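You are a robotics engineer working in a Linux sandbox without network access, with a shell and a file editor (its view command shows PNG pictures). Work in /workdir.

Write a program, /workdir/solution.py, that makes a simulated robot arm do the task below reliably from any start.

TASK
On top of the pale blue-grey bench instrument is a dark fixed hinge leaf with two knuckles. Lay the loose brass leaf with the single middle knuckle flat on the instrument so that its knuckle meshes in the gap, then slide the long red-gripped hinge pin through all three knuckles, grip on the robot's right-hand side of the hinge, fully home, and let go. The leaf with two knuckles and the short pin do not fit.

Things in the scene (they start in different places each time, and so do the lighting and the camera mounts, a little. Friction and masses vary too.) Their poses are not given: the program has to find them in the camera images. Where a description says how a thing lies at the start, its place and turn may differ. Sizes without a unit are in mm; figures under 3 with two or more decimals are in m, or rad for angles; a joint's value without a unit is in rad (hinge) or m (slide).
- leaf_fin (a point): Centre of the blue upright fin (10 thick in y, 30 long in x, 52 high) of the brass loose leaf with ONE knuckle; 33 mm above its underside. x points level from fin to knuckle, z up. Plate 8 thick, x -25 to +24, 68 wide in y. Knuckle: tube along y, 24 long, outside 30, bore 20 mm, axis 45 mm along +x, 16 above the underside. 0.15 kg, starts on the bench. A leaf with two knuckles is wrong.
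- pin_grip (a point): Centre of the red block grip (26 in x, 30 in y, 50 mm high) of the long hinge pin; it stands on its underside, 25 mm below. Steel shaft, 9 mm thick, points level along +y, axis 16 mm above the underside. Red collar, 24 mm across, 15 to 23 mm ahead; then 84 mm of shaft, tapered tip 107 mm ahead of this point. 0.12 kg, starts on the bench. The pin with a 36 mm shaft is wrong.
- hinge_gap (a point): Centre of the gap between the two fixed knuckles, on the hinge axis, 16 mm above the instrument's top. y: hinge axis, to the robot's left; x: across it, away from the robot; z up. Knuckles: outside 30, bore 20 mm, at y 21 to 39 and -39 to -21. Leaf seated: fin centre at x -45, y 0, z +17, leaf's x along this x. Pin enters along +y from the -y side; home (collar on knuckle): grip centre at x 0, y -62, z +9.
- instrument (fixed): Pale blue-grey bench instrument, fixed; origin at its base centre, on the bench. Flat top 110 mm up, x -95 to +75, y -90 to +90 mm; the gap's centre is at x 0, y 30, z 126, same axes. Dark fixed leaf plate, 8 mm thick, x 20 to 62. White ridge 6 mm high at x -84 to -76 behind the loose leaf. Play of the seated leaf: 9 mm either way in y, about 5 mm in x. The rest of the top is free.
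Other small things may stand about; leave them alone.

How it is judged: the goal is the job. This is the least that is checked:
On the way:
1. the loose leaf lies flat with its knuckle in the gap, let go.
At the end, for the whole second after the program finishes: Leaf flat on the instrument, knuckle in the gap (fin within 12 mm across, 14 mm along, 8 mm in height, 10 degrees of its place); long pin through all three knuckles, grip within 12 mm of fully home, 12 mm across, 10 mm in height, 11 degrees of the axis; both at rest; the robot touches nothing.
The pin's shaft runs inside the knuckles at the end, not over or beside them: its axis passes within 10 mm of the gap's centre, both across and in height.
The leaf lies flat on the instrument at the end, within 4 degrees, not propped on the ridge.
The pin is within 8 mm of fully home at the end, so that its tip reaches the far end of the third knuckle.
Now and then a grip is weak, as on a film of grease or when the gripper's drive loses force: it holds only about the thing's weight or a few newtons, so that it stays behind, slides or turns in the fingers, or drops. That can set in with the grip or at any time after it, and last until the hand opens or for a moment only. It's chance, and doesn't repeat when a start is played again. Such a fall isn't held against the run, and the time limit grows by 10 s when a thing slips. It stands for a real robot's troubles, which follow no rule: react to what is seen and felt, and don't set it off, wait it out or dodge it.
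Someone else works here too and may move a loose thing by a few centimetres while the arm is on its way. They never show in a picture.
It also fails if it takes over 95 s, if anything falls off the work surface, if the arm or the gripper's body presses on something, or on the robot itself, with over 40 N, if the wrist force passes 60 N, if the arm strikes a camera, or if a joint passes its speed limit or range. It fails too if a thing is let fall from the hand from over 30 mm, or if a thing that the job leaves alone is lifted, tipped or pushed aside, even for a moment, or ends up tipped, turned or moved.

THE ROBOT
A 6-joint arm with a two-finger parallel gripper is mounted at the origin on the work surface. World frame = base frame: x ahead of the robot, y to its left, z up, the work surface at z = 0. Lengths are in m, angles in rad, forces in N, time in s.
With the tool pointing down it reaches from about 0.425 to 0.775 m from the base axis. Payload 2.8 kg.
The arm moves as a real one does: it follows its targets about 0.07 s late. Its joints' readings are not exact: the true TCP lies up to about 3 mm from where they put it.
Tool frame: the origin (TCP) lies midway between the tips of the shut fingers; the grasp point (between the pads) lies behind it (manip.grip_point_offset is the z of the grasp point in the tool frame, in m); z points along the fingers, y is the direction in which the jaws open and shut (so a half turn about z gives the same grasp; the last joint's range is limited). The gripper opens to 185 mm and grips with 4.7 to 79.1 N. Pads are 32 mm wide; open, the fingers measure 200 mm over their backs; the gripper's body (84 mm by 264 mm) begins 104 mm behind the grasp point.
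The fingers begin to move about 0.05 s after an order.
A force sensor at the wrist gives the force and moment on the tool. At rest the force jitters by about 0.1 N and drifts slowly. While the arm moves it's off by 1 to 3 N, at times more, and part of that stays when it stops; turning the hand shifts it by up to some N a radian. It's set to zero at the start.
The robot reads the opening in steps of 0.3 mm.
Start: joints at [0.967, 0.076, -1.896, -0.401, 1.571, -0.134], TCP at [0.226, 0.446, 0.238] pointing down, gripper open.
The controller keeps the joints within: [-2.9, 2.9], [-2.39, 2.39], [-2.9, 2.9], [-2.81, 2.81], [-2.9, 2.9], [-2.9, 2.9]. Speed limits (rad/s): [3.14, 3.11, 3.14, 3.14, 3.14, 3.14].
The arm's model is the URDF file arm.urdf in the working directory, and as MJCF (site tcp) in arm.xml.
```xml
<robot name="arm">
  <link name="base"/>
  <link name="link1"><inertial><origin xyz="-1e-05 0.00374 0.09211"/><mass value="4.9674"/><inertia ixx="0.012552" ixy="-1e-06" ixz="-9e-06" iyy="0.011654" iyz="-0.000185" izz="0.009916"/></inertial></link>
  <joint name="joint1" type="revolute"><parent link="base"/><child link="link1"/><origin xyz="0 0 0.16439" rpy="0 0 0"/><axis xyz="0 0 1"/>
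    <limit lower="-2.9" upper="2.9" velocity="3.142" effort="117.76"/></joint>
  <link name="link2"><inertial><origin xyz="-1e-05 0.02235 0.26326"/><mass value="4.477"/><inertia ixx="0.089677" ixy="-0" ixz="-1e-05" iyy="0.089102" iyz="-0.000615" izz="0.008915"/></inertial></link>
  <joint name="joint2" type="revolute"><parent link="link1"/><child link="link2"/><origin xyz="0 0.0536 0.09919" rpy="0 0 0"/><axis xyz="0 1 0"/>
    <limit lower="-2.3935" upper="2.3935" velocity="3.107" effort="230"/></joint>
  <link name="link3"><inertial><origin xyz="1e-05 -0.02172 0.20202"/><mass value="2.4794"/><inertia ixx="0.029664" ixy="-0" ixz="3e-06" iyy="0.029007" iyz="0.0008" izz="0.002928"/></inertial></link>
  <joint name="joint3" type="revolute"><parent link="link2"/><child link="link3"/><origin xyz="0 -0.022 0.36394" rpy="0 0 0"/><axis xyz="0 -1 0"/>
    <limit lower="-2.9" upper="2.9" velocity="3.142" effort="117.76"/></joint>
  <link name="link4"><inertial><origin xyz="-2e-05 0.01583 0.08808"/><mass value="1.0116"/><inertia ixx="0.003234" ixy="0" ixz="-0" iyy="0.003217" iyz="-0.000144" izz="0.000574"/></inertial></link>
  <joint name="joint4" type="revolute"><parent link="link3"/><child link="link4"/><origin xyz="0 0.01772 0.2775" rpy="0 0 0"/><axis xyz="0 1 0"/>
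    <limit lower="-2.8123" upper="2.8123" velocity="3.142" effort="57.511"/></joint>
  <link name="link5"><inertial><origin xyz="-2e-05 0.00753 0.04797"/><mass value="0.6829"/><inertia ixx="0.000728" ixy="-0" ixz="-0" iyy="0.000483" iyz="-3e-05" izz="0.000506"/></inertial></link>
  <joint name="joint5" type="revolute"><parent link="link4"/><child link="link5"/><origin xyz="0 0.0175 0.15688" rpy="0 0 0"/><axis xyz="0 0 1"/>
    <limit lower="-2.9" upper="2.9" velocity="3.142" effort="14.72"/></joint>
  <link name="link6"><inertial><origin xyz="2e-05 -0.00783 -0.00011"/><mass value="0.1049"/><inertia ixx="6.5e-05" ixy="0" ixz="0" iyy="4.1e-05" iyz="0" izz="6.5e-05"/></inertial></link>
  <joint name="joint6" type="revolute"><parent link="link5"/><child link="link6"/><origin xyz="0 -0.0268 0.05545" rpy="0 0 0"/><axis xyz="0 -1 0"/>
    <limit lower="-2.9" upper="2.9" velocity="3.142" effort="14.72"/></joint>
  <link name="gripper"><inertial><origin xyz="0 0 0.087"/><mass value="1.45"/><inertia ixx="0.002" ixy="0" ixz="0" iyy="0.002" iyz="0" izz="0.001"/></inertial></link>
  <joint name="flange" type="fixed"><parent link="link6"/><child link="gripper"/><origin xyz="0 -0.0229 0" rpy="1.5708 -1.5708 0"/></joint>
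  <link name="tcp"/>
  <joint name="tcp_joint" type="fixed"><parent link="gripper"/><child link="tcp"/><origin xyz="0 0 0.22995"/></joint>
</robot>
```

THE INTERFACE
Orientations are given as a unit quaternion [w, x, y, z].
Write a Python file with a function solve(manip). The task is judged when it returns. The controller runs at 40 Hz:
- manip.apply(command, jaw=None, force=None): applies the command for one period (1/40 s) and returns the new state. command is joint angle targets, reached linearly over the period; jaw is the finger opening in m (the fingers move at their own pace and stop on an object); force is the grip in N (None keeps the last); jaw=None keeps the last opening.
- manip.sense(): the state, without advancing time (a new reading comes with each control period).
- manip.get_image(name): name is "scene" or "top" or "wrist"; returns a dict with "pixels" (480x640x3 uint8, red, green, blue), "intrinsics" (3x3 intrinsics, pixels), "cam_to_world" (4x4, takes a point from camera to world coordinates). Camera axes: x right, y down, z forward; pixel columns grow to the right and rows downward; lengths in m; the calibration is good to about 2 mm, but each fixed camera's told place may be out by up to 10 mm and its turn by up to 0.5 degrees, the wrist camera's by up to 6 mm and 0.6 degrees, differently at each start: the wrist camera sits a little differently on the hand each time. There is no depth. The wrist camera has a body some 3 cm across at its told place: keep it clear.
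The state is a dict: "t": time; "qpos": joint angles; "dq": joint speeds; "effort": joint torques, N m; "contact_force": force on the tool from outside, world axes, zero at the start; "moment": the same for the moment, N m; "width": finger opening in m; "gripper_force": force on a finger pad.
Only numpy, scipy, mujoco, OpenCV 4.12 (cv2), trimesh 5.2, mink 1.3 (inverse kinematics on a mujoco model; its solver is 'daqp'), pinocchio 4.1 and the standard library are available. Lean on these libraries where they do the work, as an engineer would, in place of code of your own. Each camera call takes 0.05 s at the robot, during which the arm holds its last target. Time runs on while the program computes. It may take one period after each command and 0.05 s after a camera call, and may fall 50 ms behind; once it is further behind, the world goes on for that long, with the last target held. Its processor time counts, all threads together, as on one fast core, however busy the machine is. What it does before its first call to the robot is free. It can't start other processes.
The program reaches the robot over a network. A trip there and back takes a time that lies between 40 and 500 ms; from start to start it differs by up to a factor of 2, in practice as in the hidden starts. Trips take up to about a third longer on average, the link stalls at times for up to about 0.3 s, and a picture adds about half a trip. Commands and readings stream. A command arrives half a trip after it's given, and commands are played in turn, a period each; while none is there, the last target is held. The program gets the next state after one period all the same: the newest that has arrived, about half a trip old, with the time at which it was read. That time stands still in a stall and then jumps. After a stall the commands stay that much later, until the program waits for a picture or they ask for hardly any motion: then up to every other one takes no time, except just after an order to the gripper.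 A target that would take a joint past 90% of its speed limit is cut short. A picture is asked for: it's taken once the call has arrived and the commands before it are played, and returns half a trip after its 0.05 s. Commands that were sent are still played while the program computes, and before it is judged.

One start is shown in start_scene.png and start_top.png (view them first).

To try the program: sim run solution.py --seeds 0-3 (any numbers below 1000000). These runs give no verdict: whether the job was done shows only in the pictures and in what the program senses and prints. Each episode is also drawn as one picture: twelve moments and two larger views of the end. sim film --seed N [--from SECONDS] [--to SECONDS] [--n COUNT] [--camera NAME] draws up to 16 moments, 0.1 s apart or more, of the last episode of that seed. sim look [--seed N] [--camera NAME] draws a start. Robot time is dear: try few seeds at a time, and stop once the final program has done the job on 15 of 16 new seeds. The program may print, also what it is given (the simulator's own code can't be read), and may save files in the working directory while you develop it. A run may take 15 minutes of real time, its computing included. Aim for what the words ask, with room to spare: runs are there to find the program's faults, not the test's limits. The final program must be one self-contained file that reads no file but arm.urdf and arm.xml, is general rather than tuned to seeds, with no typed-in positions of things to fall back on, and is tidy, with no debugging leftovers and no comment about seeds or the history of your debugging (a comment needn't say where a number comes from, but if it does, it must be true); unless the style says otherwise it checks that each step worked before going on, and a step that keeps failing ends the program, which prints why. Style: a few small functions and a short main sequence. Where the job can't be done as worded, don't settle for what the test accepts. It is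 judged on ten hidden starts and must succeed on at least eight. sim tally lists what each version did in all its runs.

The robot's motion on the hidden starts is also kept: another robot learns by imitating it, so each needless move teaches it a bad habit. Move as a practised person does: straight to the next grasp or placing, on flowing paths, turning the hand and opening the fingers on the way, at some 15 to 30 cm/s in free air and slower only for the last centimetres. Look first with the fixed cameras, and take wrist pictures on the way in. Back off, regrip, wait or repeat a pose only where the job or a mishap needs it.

View /workdir/start_scene.png

View /workdir/start_top.png

```bash
cd /workdir; ls -la; cat arm.xml; sim --help; nproc; python3 --version
```

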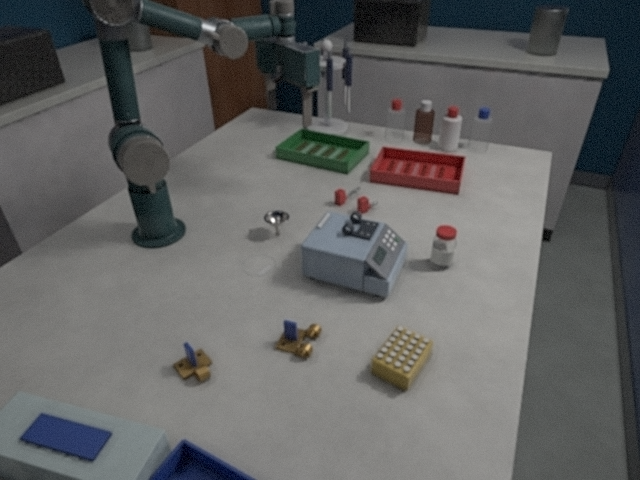

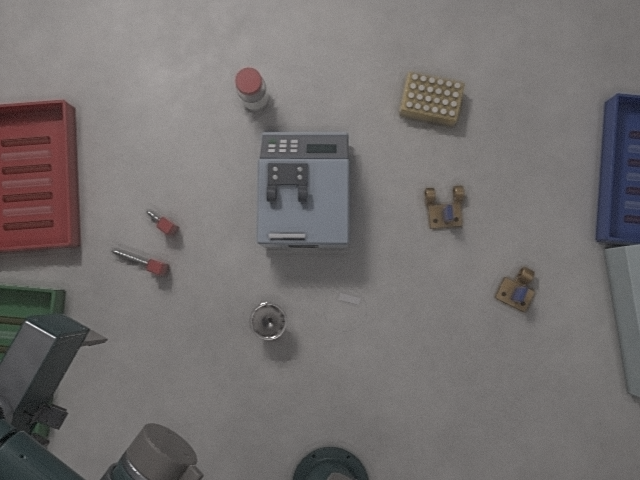

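```text
total 840
drwxr-xr-x  3 agent agent   4096 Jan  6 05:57 .
drwxr-xr-x 23 root  root    4096 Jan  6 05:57 ..
-rw-r--r--  1 agent agent   3038 Jan  1  1970 arm.urdf
-rw-r--r--  1 agent agent   2077 Jan  1  1970 arm.xml
drwxr-xr-x  2 agent agent   4096 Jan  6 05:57 pics
-rw-r--r--  1 agent agent 437843 Jan  1  1970 start_scene.png
-rw-r--r--  1 agent agent 398610 Jan  1  1970 start_top.png
<mujoco model="arm">
  <compiler angle="radian" eulerseq="XYZ"/>
  <worldbody>
    <body name="link1" pos="0 0 0.16439" euler="0 0 0">
      <joint name="joint1" axis="0 0 1" range="-2.9 2.9" armature="2.72"/>
      <inertial pos="-1e-05 0.00374 0.09211" mass="4.9674" fullinertia="0.012552 0.011654 0.009916 -1e-06 -9e-06 -0.000185"/>
      <body name="link2" pos="0 0.0536 0.09919" euler="0 0 0">
        <joint name="joint2" axis="0 1 0" range="-2.3935 2.3935" armature="7.1"/>
        <inertial pos="-1e-05 0.02235 0.26326" mass="4.477" fullinertia="0.089677 0.089102 0.008915 -0 -1e-05 -0.000615"/>
        <body name="link3" pos="0 -0.022 0.36394" euler="0 0 0">
          <joint name="joint3" axis="0 -1 0" range="-2.9 2.9" armature="2.46"/>
          <inertial pos="1e-05 -0.02172 0.20202" mass="2.4794" fullinertia="0.029664 0.029007 0.002928 -0 3e-06 0.0008"/>
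          <body name="link4" pos="0 0.01772 0.2775" euler="0 0 0">
            <joint name="joint4" axis="0 1 0" range="-2.8123 2.8123" armature="0.282"/>
            <inertial pos="-2e-05 0.01583 0.08808" mass="1.0116" fullinertia="0.003234 0.003217 0.000574 0 -0 -0.000144"/>
            <body name="link5" pos="0 0.0175 0.15688" euler="0 0 0">
              <joint name="joint5" axis="0 0 1" range="-2.9 2.9" armature="0.105"/>
              <inertial pos="-2e-05 0.00753 0.04797" mass="0.6829" fullinertia="0.000728 0.000483 0.000506 -0 -0 -3e-05"/>
              <body name="link6" pos="0 -0.0268 0.05545" euler="0 0 0">
                <joint name="joint6" axis="0 -1 0" range="-2.9 2.9" armature="0.0966"/>
                <inertial pos="2e-05 -0.00783 -0.00011" mass="0.1049" fullinertia="6.5e-05 4.1e-05 6.5e-05 0 0 0"/>
                <body name="gripper" pos="0 -0.0229 0" euler="1.5708 -1.5708 0">
                  <inertial pos="0 0 0.087" mass="1.45" diaginertia="0.002 0.002 0.001"/>
                  <site name="tcp" pos="0 0 0.22995"/>
                </body>
              </body>
            </body>
          </body>
        </body>
      </body>
    </body>
  </worldbody>
</mujoco>usage: sim [-h] {run,look,film,tally} ...

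positional arguments:
  {run,look,film,tally}

options:
  -h, --help            show this help message and exit
4
Python 3.13.15
```

```bash
cd /workdir; sim run --help; sim look --help; sim film --help; sim tally --help; ls pics; sim tally
```

```text
usage: sim run [-h] [--seeds SEEDS] [--film] program

positional arguments:
  program

options:
  -h, --help     show this help message and exit
  --seeds SEEDS
  --film
usage: sim look [-h] [--seed SEED] [--camera CAMERA]

options:
  -h, --help       show this help message and exit
  --seed SEED
  --camera CAMERA
usage: sim film [-h] [--seed SEED] [--from START] [--to STOP] [--n N]
                [--camera CAMERA]

options:
  -h, --help       show this help message and exit
  --seed SEED
  --from START
  --to STOP
  --n N
  --camera CAMERA
usage: sim tally [-h] [program]

positional arguments:
  program

options:
  -h, --help  show this help message and exit
no runs yet
```

```bash
cd /workdir; for s in 1 2 3 4 5 6; do sim look --seed $s --camera top; done; sim look --seed 1 --camera wrist;  sim look --seed 1; ls pics
```

```text
picture: /workdir/pics/look_1.png
picture: /workdir/pics/look_2.png
picture: /workdir/pics/look_3.png
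picture: /workdir/pics/look_4.png
picture: /workdir/pics/look_5.png
picture: /workdir/pics/look_6.png
picture: /workdir/pics/look_7.png
picture: /workdir/pics/look_8.png
look_1.png
look_2.png
look_3.png
look_4.png
look_5.png
look_6.png
look_7.png
look_8.png
```

```bash
cd /workdir; python3 -c "
import cv2,numpy as np
ims=[cv2.imread(f'pics/look_{i}.png') for i in range(1,9)]
print([i.shape for i in ims])
cv2.imwrite('m.png',np.vstack([np.hstack(ims[i:i+2]) for i in (0,2,4,6)]))"
```

View /workdir/m.png

```text
[(480, 640, 3), (480, 640, 3), (480, 640, 3), (480, 640, 3), (480, 640, 3), (480, 640, 3), (480, 640, 3), (480, 640, 3)]
```

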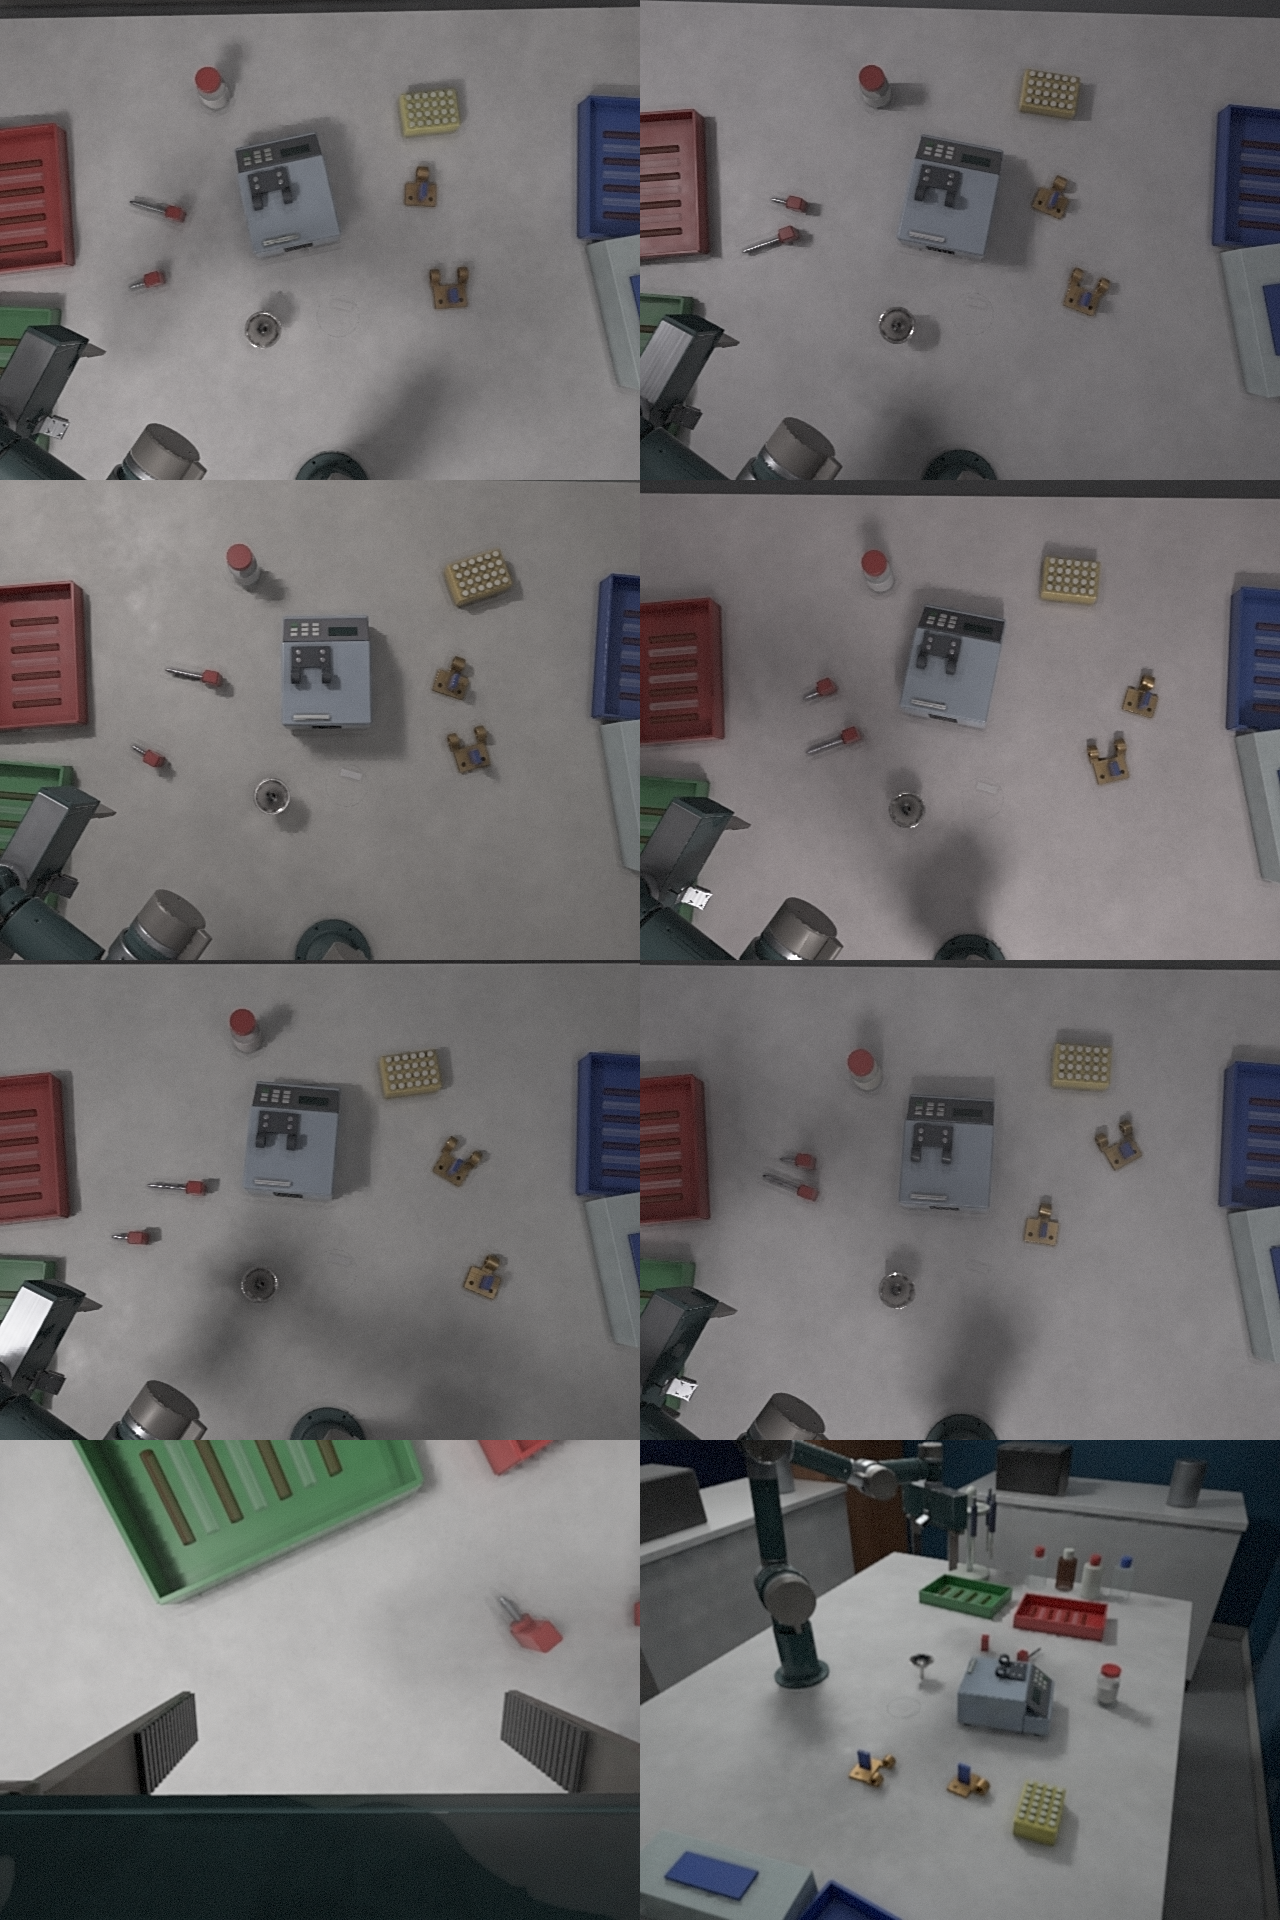

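```bash
cd /workdir; mkdir -p data; cat > probe0.py <<'E'
import numpy as np, mujoco, pickle, time
np.set_printoptions(precision=4,suppress=True,linewidth=150)
def solve(manip):
    m=mujoco.MjModel.from_xml_path('arm.xml'); d=mujoco.MjData(m)
    s=manip.sense(); print(s); print(dir(manip), manip.grip_point_offset)
    d.qpos[:]=s['qpos']; mujoco.mj_kinematics(m,d)
    T=np.eye(4);T[:3,:3]=d.site_xmat[0].reshape(3,3);T[:3,3]=d.site_xpos[0]; print(T)
    for n in('top','scene','wrist'):
        im=manip.get_image(n); print(n,manip.sense()['t'],im.keys());print(im['intrinsics']);print(im['cam_to_world'])
    print(np.linalg.inv(T)@im['cam_to_world'])
    for i in range(12): 
        s=manip.apply(d.qpos.copy(),jaw=0.05); print(s['t'],s['width'])
    for i in range(60): 
        s=manip.apply(d.qpos.copy(),jaw=0.0)
        if i%4==0: print(s['t'],s['width'],s['gripper_force'])
E
sim run probe0.py --seeds 1
```

```text
seed 1: ran (3.68 s)
  peaks (forces smoothed over 0.04 s; joint_speed as a share of its limit): {'wrist_N': 0.15, 'joint_speed': 0.0}
  printed:
    {'t': 0.0, 'qpos': array([ 0.967 ,  0.0768, -1.8964, -0.4005,  1.5708, -0.134 ]), 'dq': array([-0.0006,  0.0003, -0.0025, -0.0006,  0.0026,  0.0016]), 'effort': array([  0.0097, -20.5683,  23.7325,  -5.4056,   0.01  ,   0.0086]), 'contact_force': array([0., 0., 0.]), 'moment': array([0.006 , 0.004 , 0.0023]), 'gripper_force': 0.0, 'width': 0.184667}
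    ['Unreachable', '__class__', '__delattr__', '__dict__', '__dir__', '__doc__', '__eq__', '__format__', '__ge__', '__getattribute__', '__getstate__', '__gt__', '__hash__', '__init__', '__init_subclass__', '__le__', '__lt__', '__module__', '__ne__', '__new__', '__reduce__', '__reduce_ex__', '__repr__', '__setattr__', '__sizeof__', '__str__', '__subclasshook__', '__weakref__', 'apply', 'get_image', 'grip_point_offset', 'sense'] -0.0115
    [[ 0.4527  0.8917 -0.0011  0.2261]
     [ 0.8917 -0.4527 -0.0016  0.4454]
     [-0.0019 -0.0003 -1.      0.2377]
     [ 0.      0.      0.      1.    ]]
    top 0.1333 dict_keys(['pixels', 'intrinsics', 'cam_to_world'])
    [[582.3723   0.     322.1176]
     [  0.     582.3723 240.4753]
     [  0.       0.       1.    ]]
    [[-0.0199 -0.9922  0.123   0.3593]
     [-0.9998  0.0205  0.0034  0.0179]
     [-0.0059 -0.1229 -0.9924  1.2518]
     [ 0.      0.      0.      1.    ]]
    scene 0.3167 dict_keys(['pixels', 'intrinsics', 'cam_to_world'])
    [[474.3778   0.     316.2621]
     [  0.     474.3778 243.7895]
     [  0.       0.       1.    ]]
    [[ 0.9113  0.2395 -0.335   0.9081]
     [ 0.4117 -0.5126  0.7534 -0.8975]
     [ 0.0087 -0.8245 -0.5658  0.7818]
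     [ 0.      0.      0.      1.    ]]
    wrist 0.475 dict_keys(['pixels', 'intrinsics', 'cam_to_world'])
    [[360.3264   0.     322.7007]
     [  0.     360.3264 233.5398]
     [  0.       0.       1.    ]]
    [[ 0.8918 -0.4426 -0.094   0.2395]
     [-0.4525 -0.8718 -0.1877  0.5148]
     [ 0.0011  0.2099 -0.9777  0.4457]
     [ 0.      0.      0.      1.    ]]
    [[ 0.0003 -0.9781 -0.2081  0.0675]
     [ 1.     -0.      0.0014 -0.0195]
     [-0.0014 -0.2081  0.9781 -0.2081]
     [ 0.      0.      0.      1.    ]]
    0.5 0.184667
    0.525 0.184667
    0.5583 0.184667
    0.575 0.184667
    0.6 0.184667
    0.6333 0.183113
    0.6583 0.18052300000000002
    0.6833 0.176897
    0.6917 0.175602
    0.7167 0.171458
    0.7583 0.164206
    0.7833 0.159544
    0.8 0.156695 0.0
    0.9 0.137788 0.0
    1.0083 0.11758600000000001 0.0
    1.1 0.100233 0.0
    1.2 0.081585 0.0
    1.3 0.062678 0.0
    1.4083 0.042476 0.0
    1.4667 0.031339 0.0
    1.6083 0.005698 0.0
    1.7 0.000777 0.0
    1.8083 0.000518 0.0
    1.9 0.000518 0.0
    2.0 0.000518 0.0
    2.1 0.000518 0.0
    2.2 0.000518 0.0
seed 1 drawn, picture: /workdir/pics/film_1_1.png
1 run
```

```bash
cd /workdir; python3 -c "
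import cv2,numpy as np
rows=[]
for i in (1,2,4,6):
    im=cv2.imread(f'pics/look_{i}.png')[110:340,90:530]
    rows.append(cv2.resize(im,None,fx=2.2,fy=2.2,interpolation=cv2.INTER_CUBIC))
cv2.imwrite('m.png',np.vstack([np.hstack(rows[:2]),np.hstack(rows[2:])]))
im=cv2.imread('pics/look_7.png');cv2.imwrite('m2.png',cv2.resize(im[220:400],None,fx=3,fy=3,interpolation=cv2.INTER_CUBIC))
"
```

View /workdir/m.png

View /workdir/m2.png

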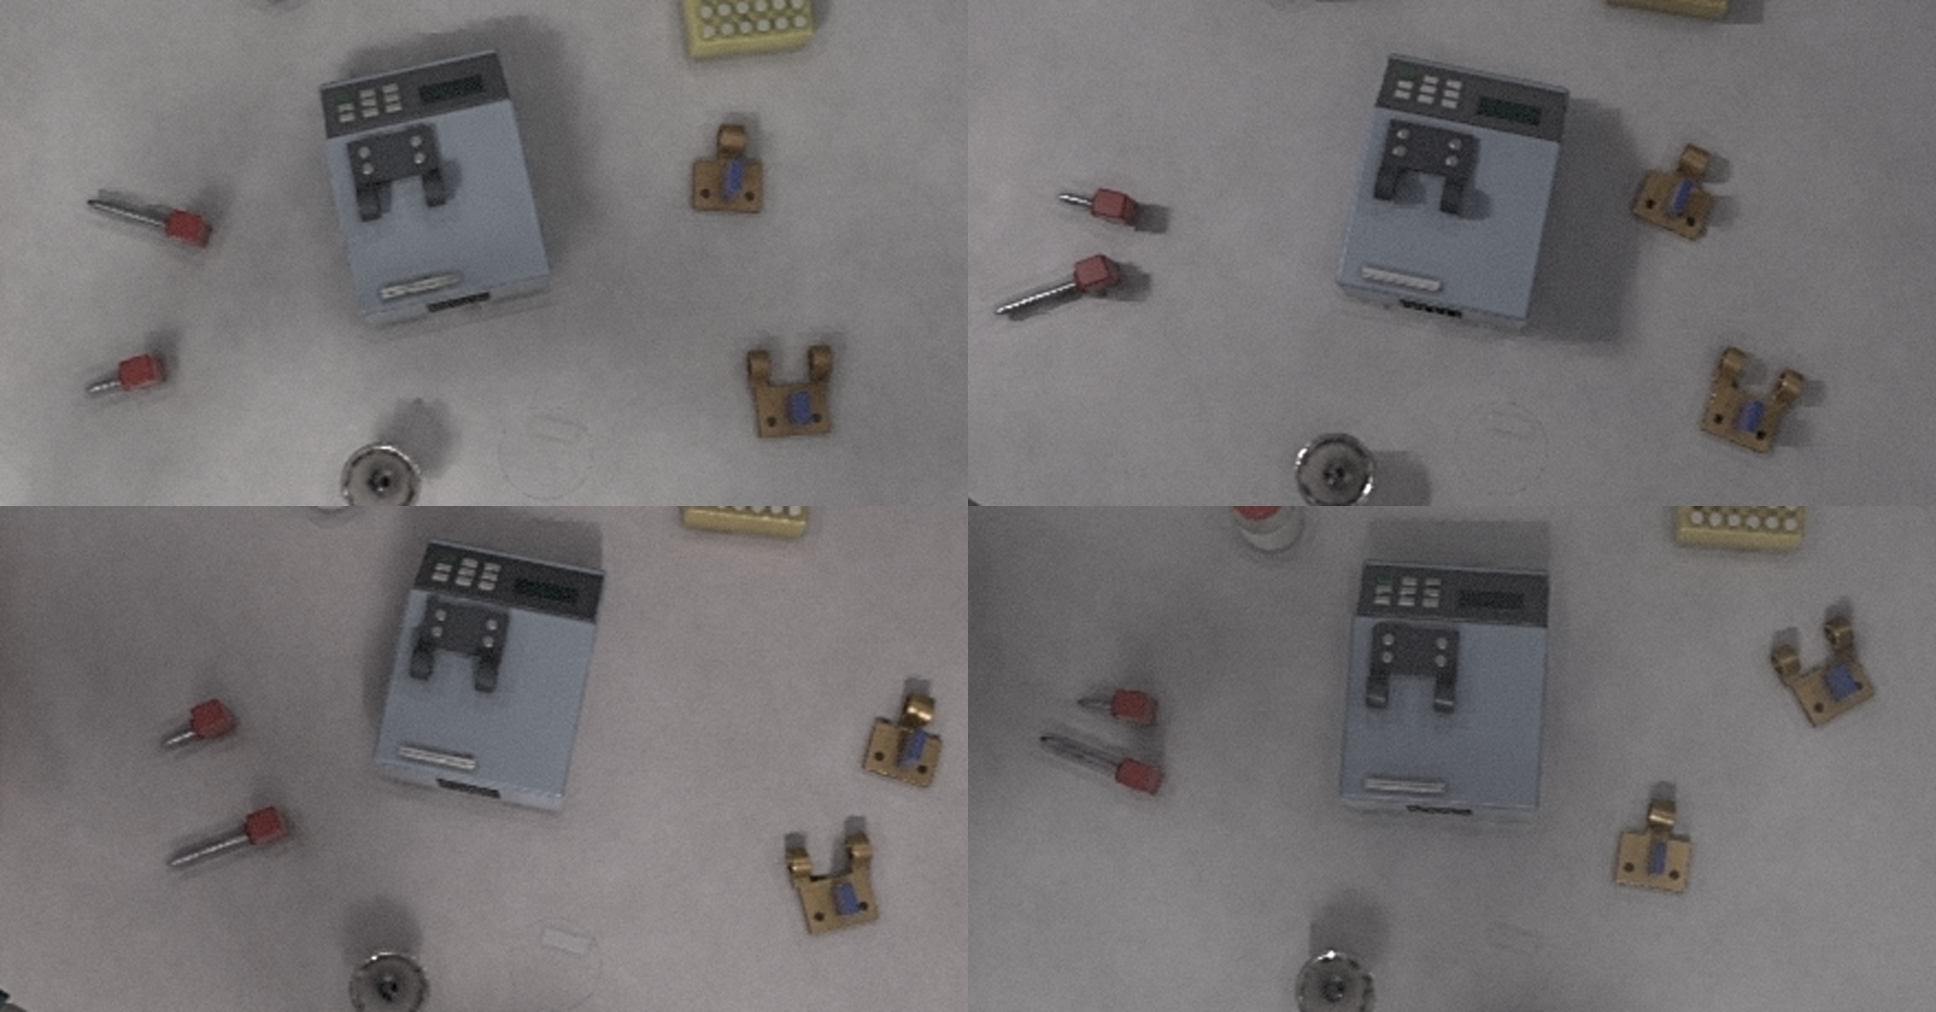

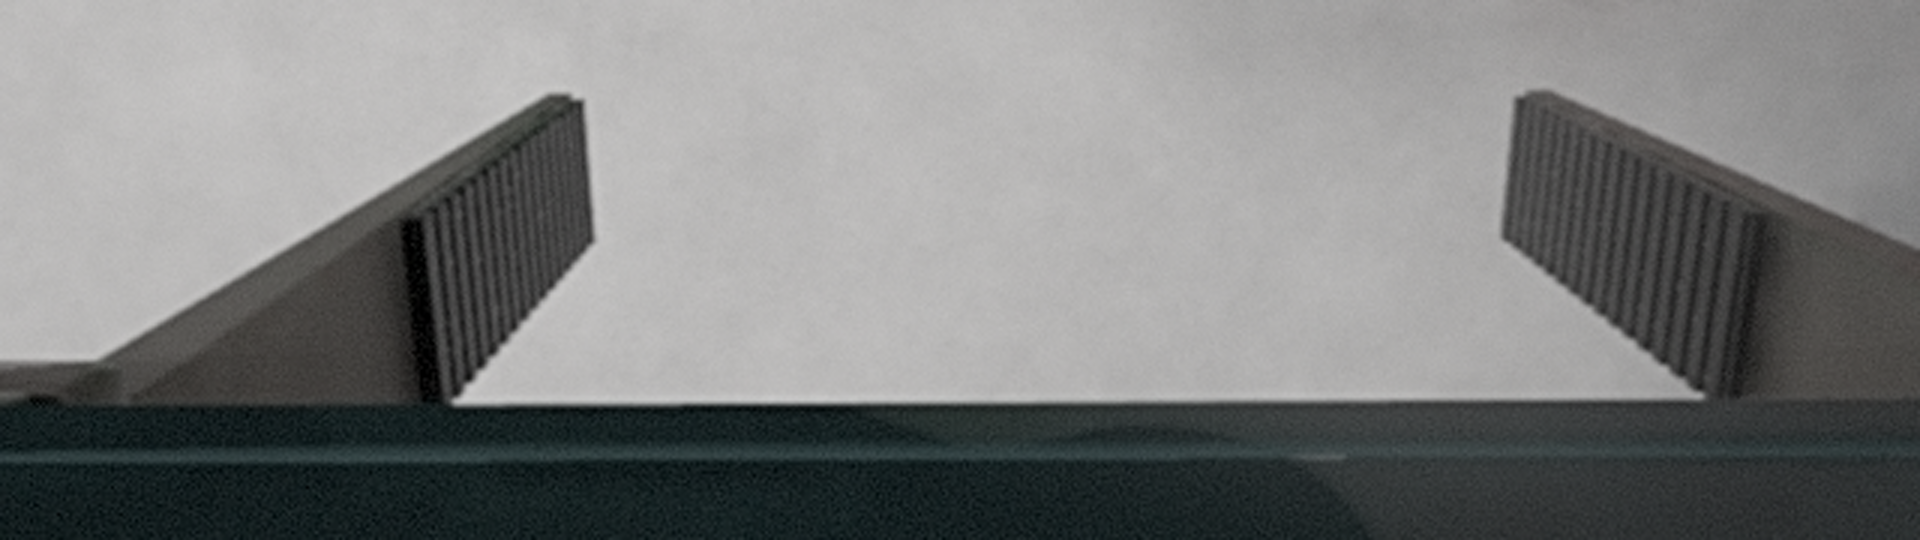

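```bash
cd /workdir; cat > probe1.py <<'E'
import numpy as np, pickle, time, os
def solve(manip):
    out={}
    for n in('top','wrist','scene'):
        out[n]=manip.get_image(n)
    out['s']=manip.sense()
    k=len([f for f in os.listdir('data') if f.startswith('start')])
    name=f'data/start_{int(abs(out["top"]["cam_to_world"][0,3])*1e7)}.pkl'
    pickle.dump(out,open(name,'wb')); print(name,out['s']['t'])
E
sim run probe1.py --seeds 0-11 | grep -E "data/|seed.*ran"; ls data
```

```text
seed 0: ran (1.99 s)
    data/start_3817296.pkl 0.625
seed 1: ran (1.82 s)
    data/start_3592764.pkl 0.475
seed 2: ran (2.0 s)
    data/start_3742124.pkl 0.65
seed 3: ran (2.07 s)
    data/start_3867767.pkl 0.6917
seed 4: ran (1.87 s)
    data/start_3611528.pkl 0.5333
seed 5: ran (2.07 s)
    data/start_3713067.pkl 0.7
seed 6: ran (2.09 s)
    data/start_3967045.pkl 0.725
seed 7: ran (1.81 s)
    data/start_3550671.pkl 0.4667
seed 8: ran (2.07 s)
    data/start_3932179.pkl 0.7083
seed 9: ran (2.06 s)
    data/start_3742517.pkl 0.675
seed 10: ran (1.82 s)
    data/start_3984634.pkl 0.4833
seed 11: ran (1.89 s)
    data/start_3661336.pkl 0.5333
start_3550671.pkl
start_3592764.pkl
start_3611528.pkl
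start_3661336.pkl
start_3713067.pkl
start_3742124.pkl
start_3742517.pkl
start_3817296.pkl
start_3867767.pkl
start_3932179.pkl
start_3967045.pkl
start_3984634.pkl
```

```bash
cd /workdir/data; i=0; for n in 3817296 3592764 3742124 3867767 3611528 3713067 3967045 3550671 3932179 3742517 3984634 3661336; do mv start_$n.pkl s$i.pkl; i=$((i+1)); done; cd ..; cat > v.py <<'E'
import pickle,cv2,numpy as np
D=[pickle.load(open(f'data/s{i}.pkl','rb')) for i in range(12)]
def rect(im,z,x0=.15,x1=.85,y0=-.55,y1=.55,res=.002):
    K=im['intrinsics'];T=np.linalg.inv(im['cam_to_world'])
    P=K@T[:3]
    A=np.array([[0,-res,x1],[-res,0,y1],[0,0,z],[0,0,1]])
    return cv2.warpPerspective(im['pixels'],P@A,(int((y1-y0)/res),int((x1-x0)/res)),flags=cv2.WARP_INVERSE_MAP|cv2.INTER_LINEAR)
ims=[rect(d['top'],0.01)[...,::-1] for d in D]
cv2.imwrite('m.png',np.vstack([np.hstack(ims[i:i+3]) for i in (0,3,6,9)]))
def chroma(p):
    p=cv2.GaussianBlur(p.astype(np.float32),(0,0),1)+4
    l=np.log(p); l-=np.median(l.reshape(-1,3),0)
    c=l-l.mean(2,keepdims=True)
    return np.clip(128+c*400,0,255).astype(np.uint8)
ims=[chroma(i) for i in ims]
cv2.imwrite('m2.png',np.vstack([np.hstack(ims[i:i+3]) for i in (0,3,6,9)]))
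for d in D: print(d['top']['intrinsics'][[0,0,1],[0,2,2]],d['wrist']['intrinsics'][[0,0,1],[0,2,2]],np.median(d['top']['pixels'].reshape(-1,3),0))
E
python3 v.py
```

View /workdir/m.png

View /workdir/m2.png

```text
[582.37232527 322.11761584 240.47532759] [360.32641076 322.70069381 233.53980961] [129. 125. 123.]
[582.37232527 322.11761584 240.47532759] [360.32641076 322.70069381 233.53980961] [128. 125. 126.]
[582.37232527 322.11761584 240.47532759] [360.32641076 322.70069381 233.53980961] [113. 109. 112.]
[582.37232527 322.11761584 240.47532759] [360.32641076 322.70069381 233.53980961] [121. 118. 117.]
[582.37232527 322.11761584 240.47532759] [360.32641076 322.70069381 233.53980961] [122. 116. 117.]
[582.37232527 322.11761584 240.47532759] [360.32641076 322.70069381 233.53980961] [113. 111. 111.]
[582.37232527 322.11761584 240.47532759] [360.32641076 322.70069381 233.53980961] [114. 112. 113.]
[582.37232527 322.11761584 240.47532759] [360.32641076 322.70069381 233.53980961] [124. 120. 121.]
[582.37232527 322.11761584 240.47532759] [360.32641076 322.70069381 233.53980961] [112. 110. 107.]
[582.37232527 322.11761584 240.47532759] [360.32641076 322.70069381 233.53980961] [123. 120. 117.]
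[582.37232527 322.11761584 240.47532759] [360.32641076 322.70069381 233.53980961] [113. 110. 109.]
[582.37232527 322.11761584 240.47532759] [360.32641076 322.70069381 233.53980961] [128. 125. 123.]
```

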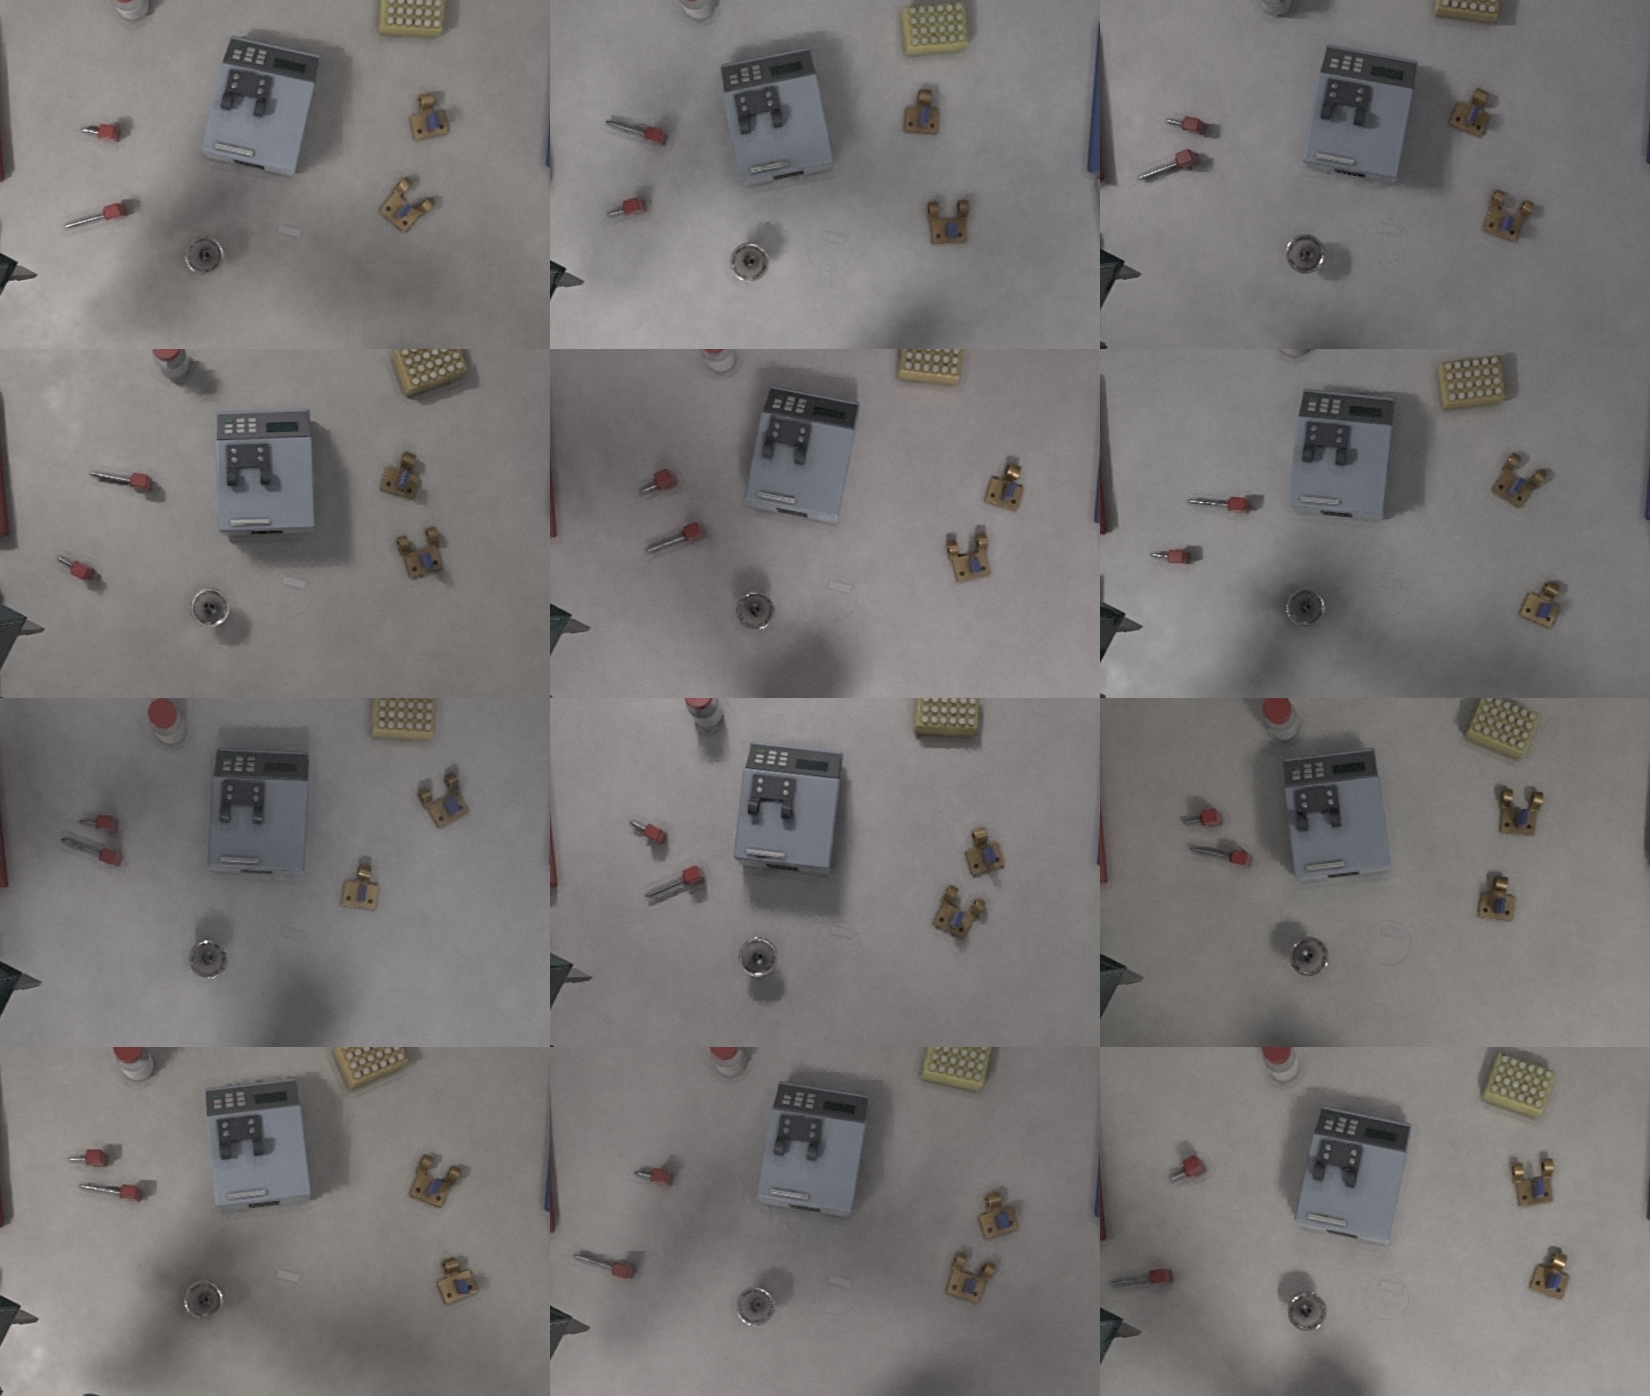

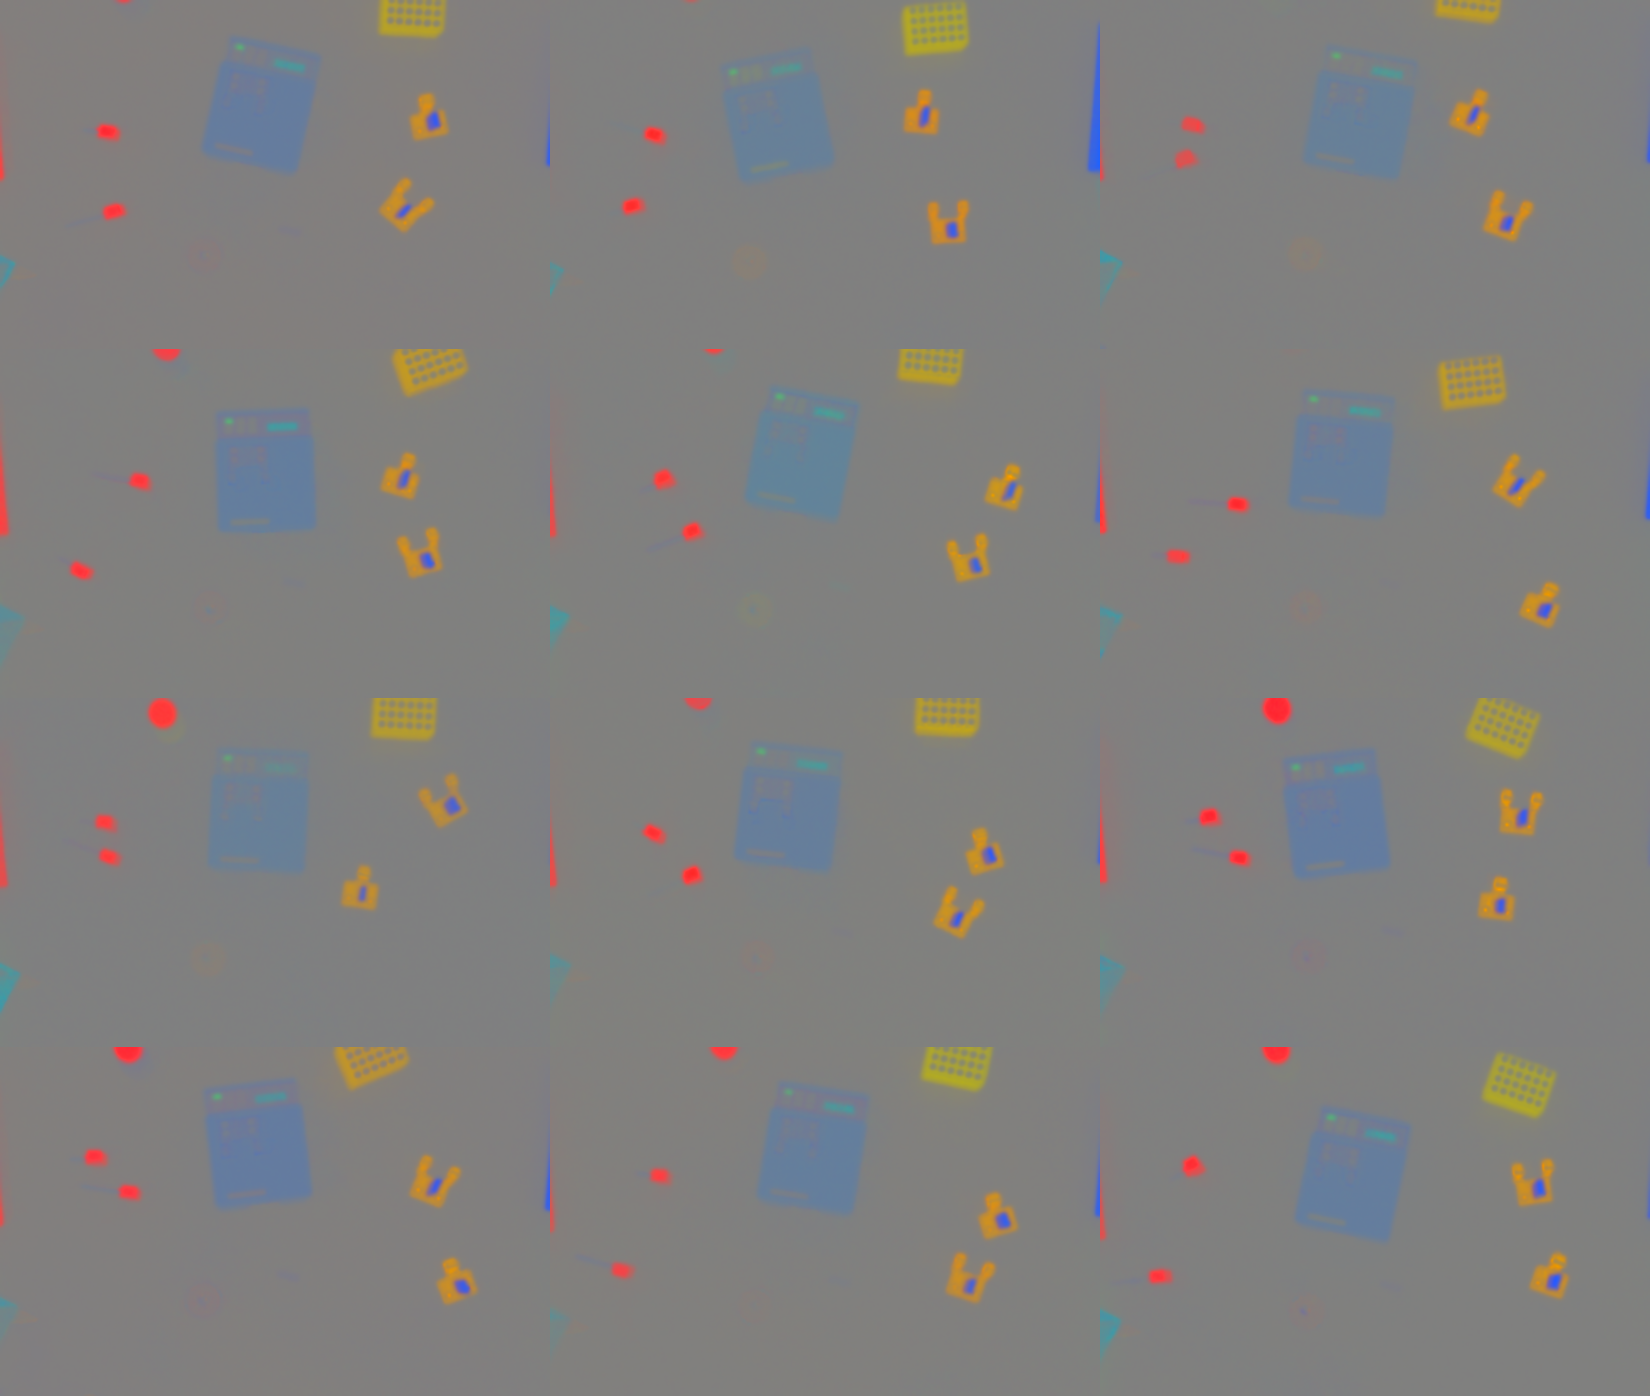

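```bash
cd /workdir; cat > probe2.py <<'E'
import numpy as np, pickle, mujoco, mink, time
from scipy.spatial.transform import Rotation as Rot
m=mujoco.MjModel.from_xml_path('arm.xml')
def pose(p):
    T=np.eye(4);T[:3,:3]=Rot.from_euler('z',p[3]).as_matrix()@np.diag([1,-1,-1]);T[:3,3]=p[:3];return T
def solve(manip):
    cfg=mink.Configuration(m); task=mink.FrameTask('tcp','site',1,1)
    s=manip.sense(); cfg.update(s['qpos'])
    T=cfg.get_transform_frame_to_world('tcp','site').as_matrix()
    cur=np.r_[T[:3,3],np.arctan2(T[1,0],T[0,0])]
    out=[];log=[]
    def go(*pts,jaw=None):
        nonlocal cur
        P=np.array([cur,*pts]); d=np.diff(P,axis=0)
        t=np.r_[0,np.cumsum(np.maximum(np.linalg.norm(d[:,:3],axis=1)/.28,abs(d[:,3])/1.3))]
        ts=np.arange(-.5,t[-1]+.55,.025); w=np.hanning(21);w/=w.sum()
        path=np.array([np.convolve(np.interp(ts,t,c),w,'valid') for c in P.T]).T
        for p in path:
            task.set_target(mink.SE3.from_matrix(pose(p)))
            for _ in range(2): cfg.integrate_inplace(mink.solve_ik(cfg,[task],1,'daqp',1e-9),1)
            s=manip.apply(cfg.q,jaw=jaw); log.append((p,cfg.q,s))
        cur=P[-1]
    def snap(tag,n='wrist'):
        im=manip.get_image(n); im['tag']=tag; im['s']=manip.sense(); im['q']=cfg.q; im['cur']=cur; out.append(im)
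    snap('top','top');snap('start')
    go([.55,0.03,.24,0],[.605,-.192,.2,0],[.605,-.192,.10,0],jaw=.06);snap('leaf');snap('leaf2')
    go([.605,-.192,.2,0],[.54,.12,.2,.2]);snap('inst')
    go([.54,.12,.175,.2]);snap('inst2')
    go([.55,.12,.2,.2],[.58,.34,.2,1.2],[.58,.34,.09,1.2]);snap('pin')
    go([.58,.34,.2,1.2],[.62,-.03,.2,1.77],[.62,-.03,.16,1.77],jaw=.026);snap('ins');snap('scene','scene');snap('top2','top')
    pickle.dump((out,log),open('data/p2.pkl','wb'))
E
sim run probe2.py --seeds 1; python3 -c "
import pickle,cv2,numpy as np
o,l=pickle.load(open('data/p2.pkl','rb'))
ims=[i['pixels'][...,::-1] for i in o[1:]]
cv2.imwrite('m.png',np.vstack([np.hstack(ims[i:i+3]) for i in (0,3,6)]))"
```

View /workdir/m.png

```text
seed 1: ran (13.65 s)
  peaks (forces smoothed over 0.04 s; joint_speed as a share of its limit): {'wrist_N': 2.86, 'joint_speed': 0.28}
seed 1 drawn, picture: /workdir/pics/film_14_1.png
1 run
```

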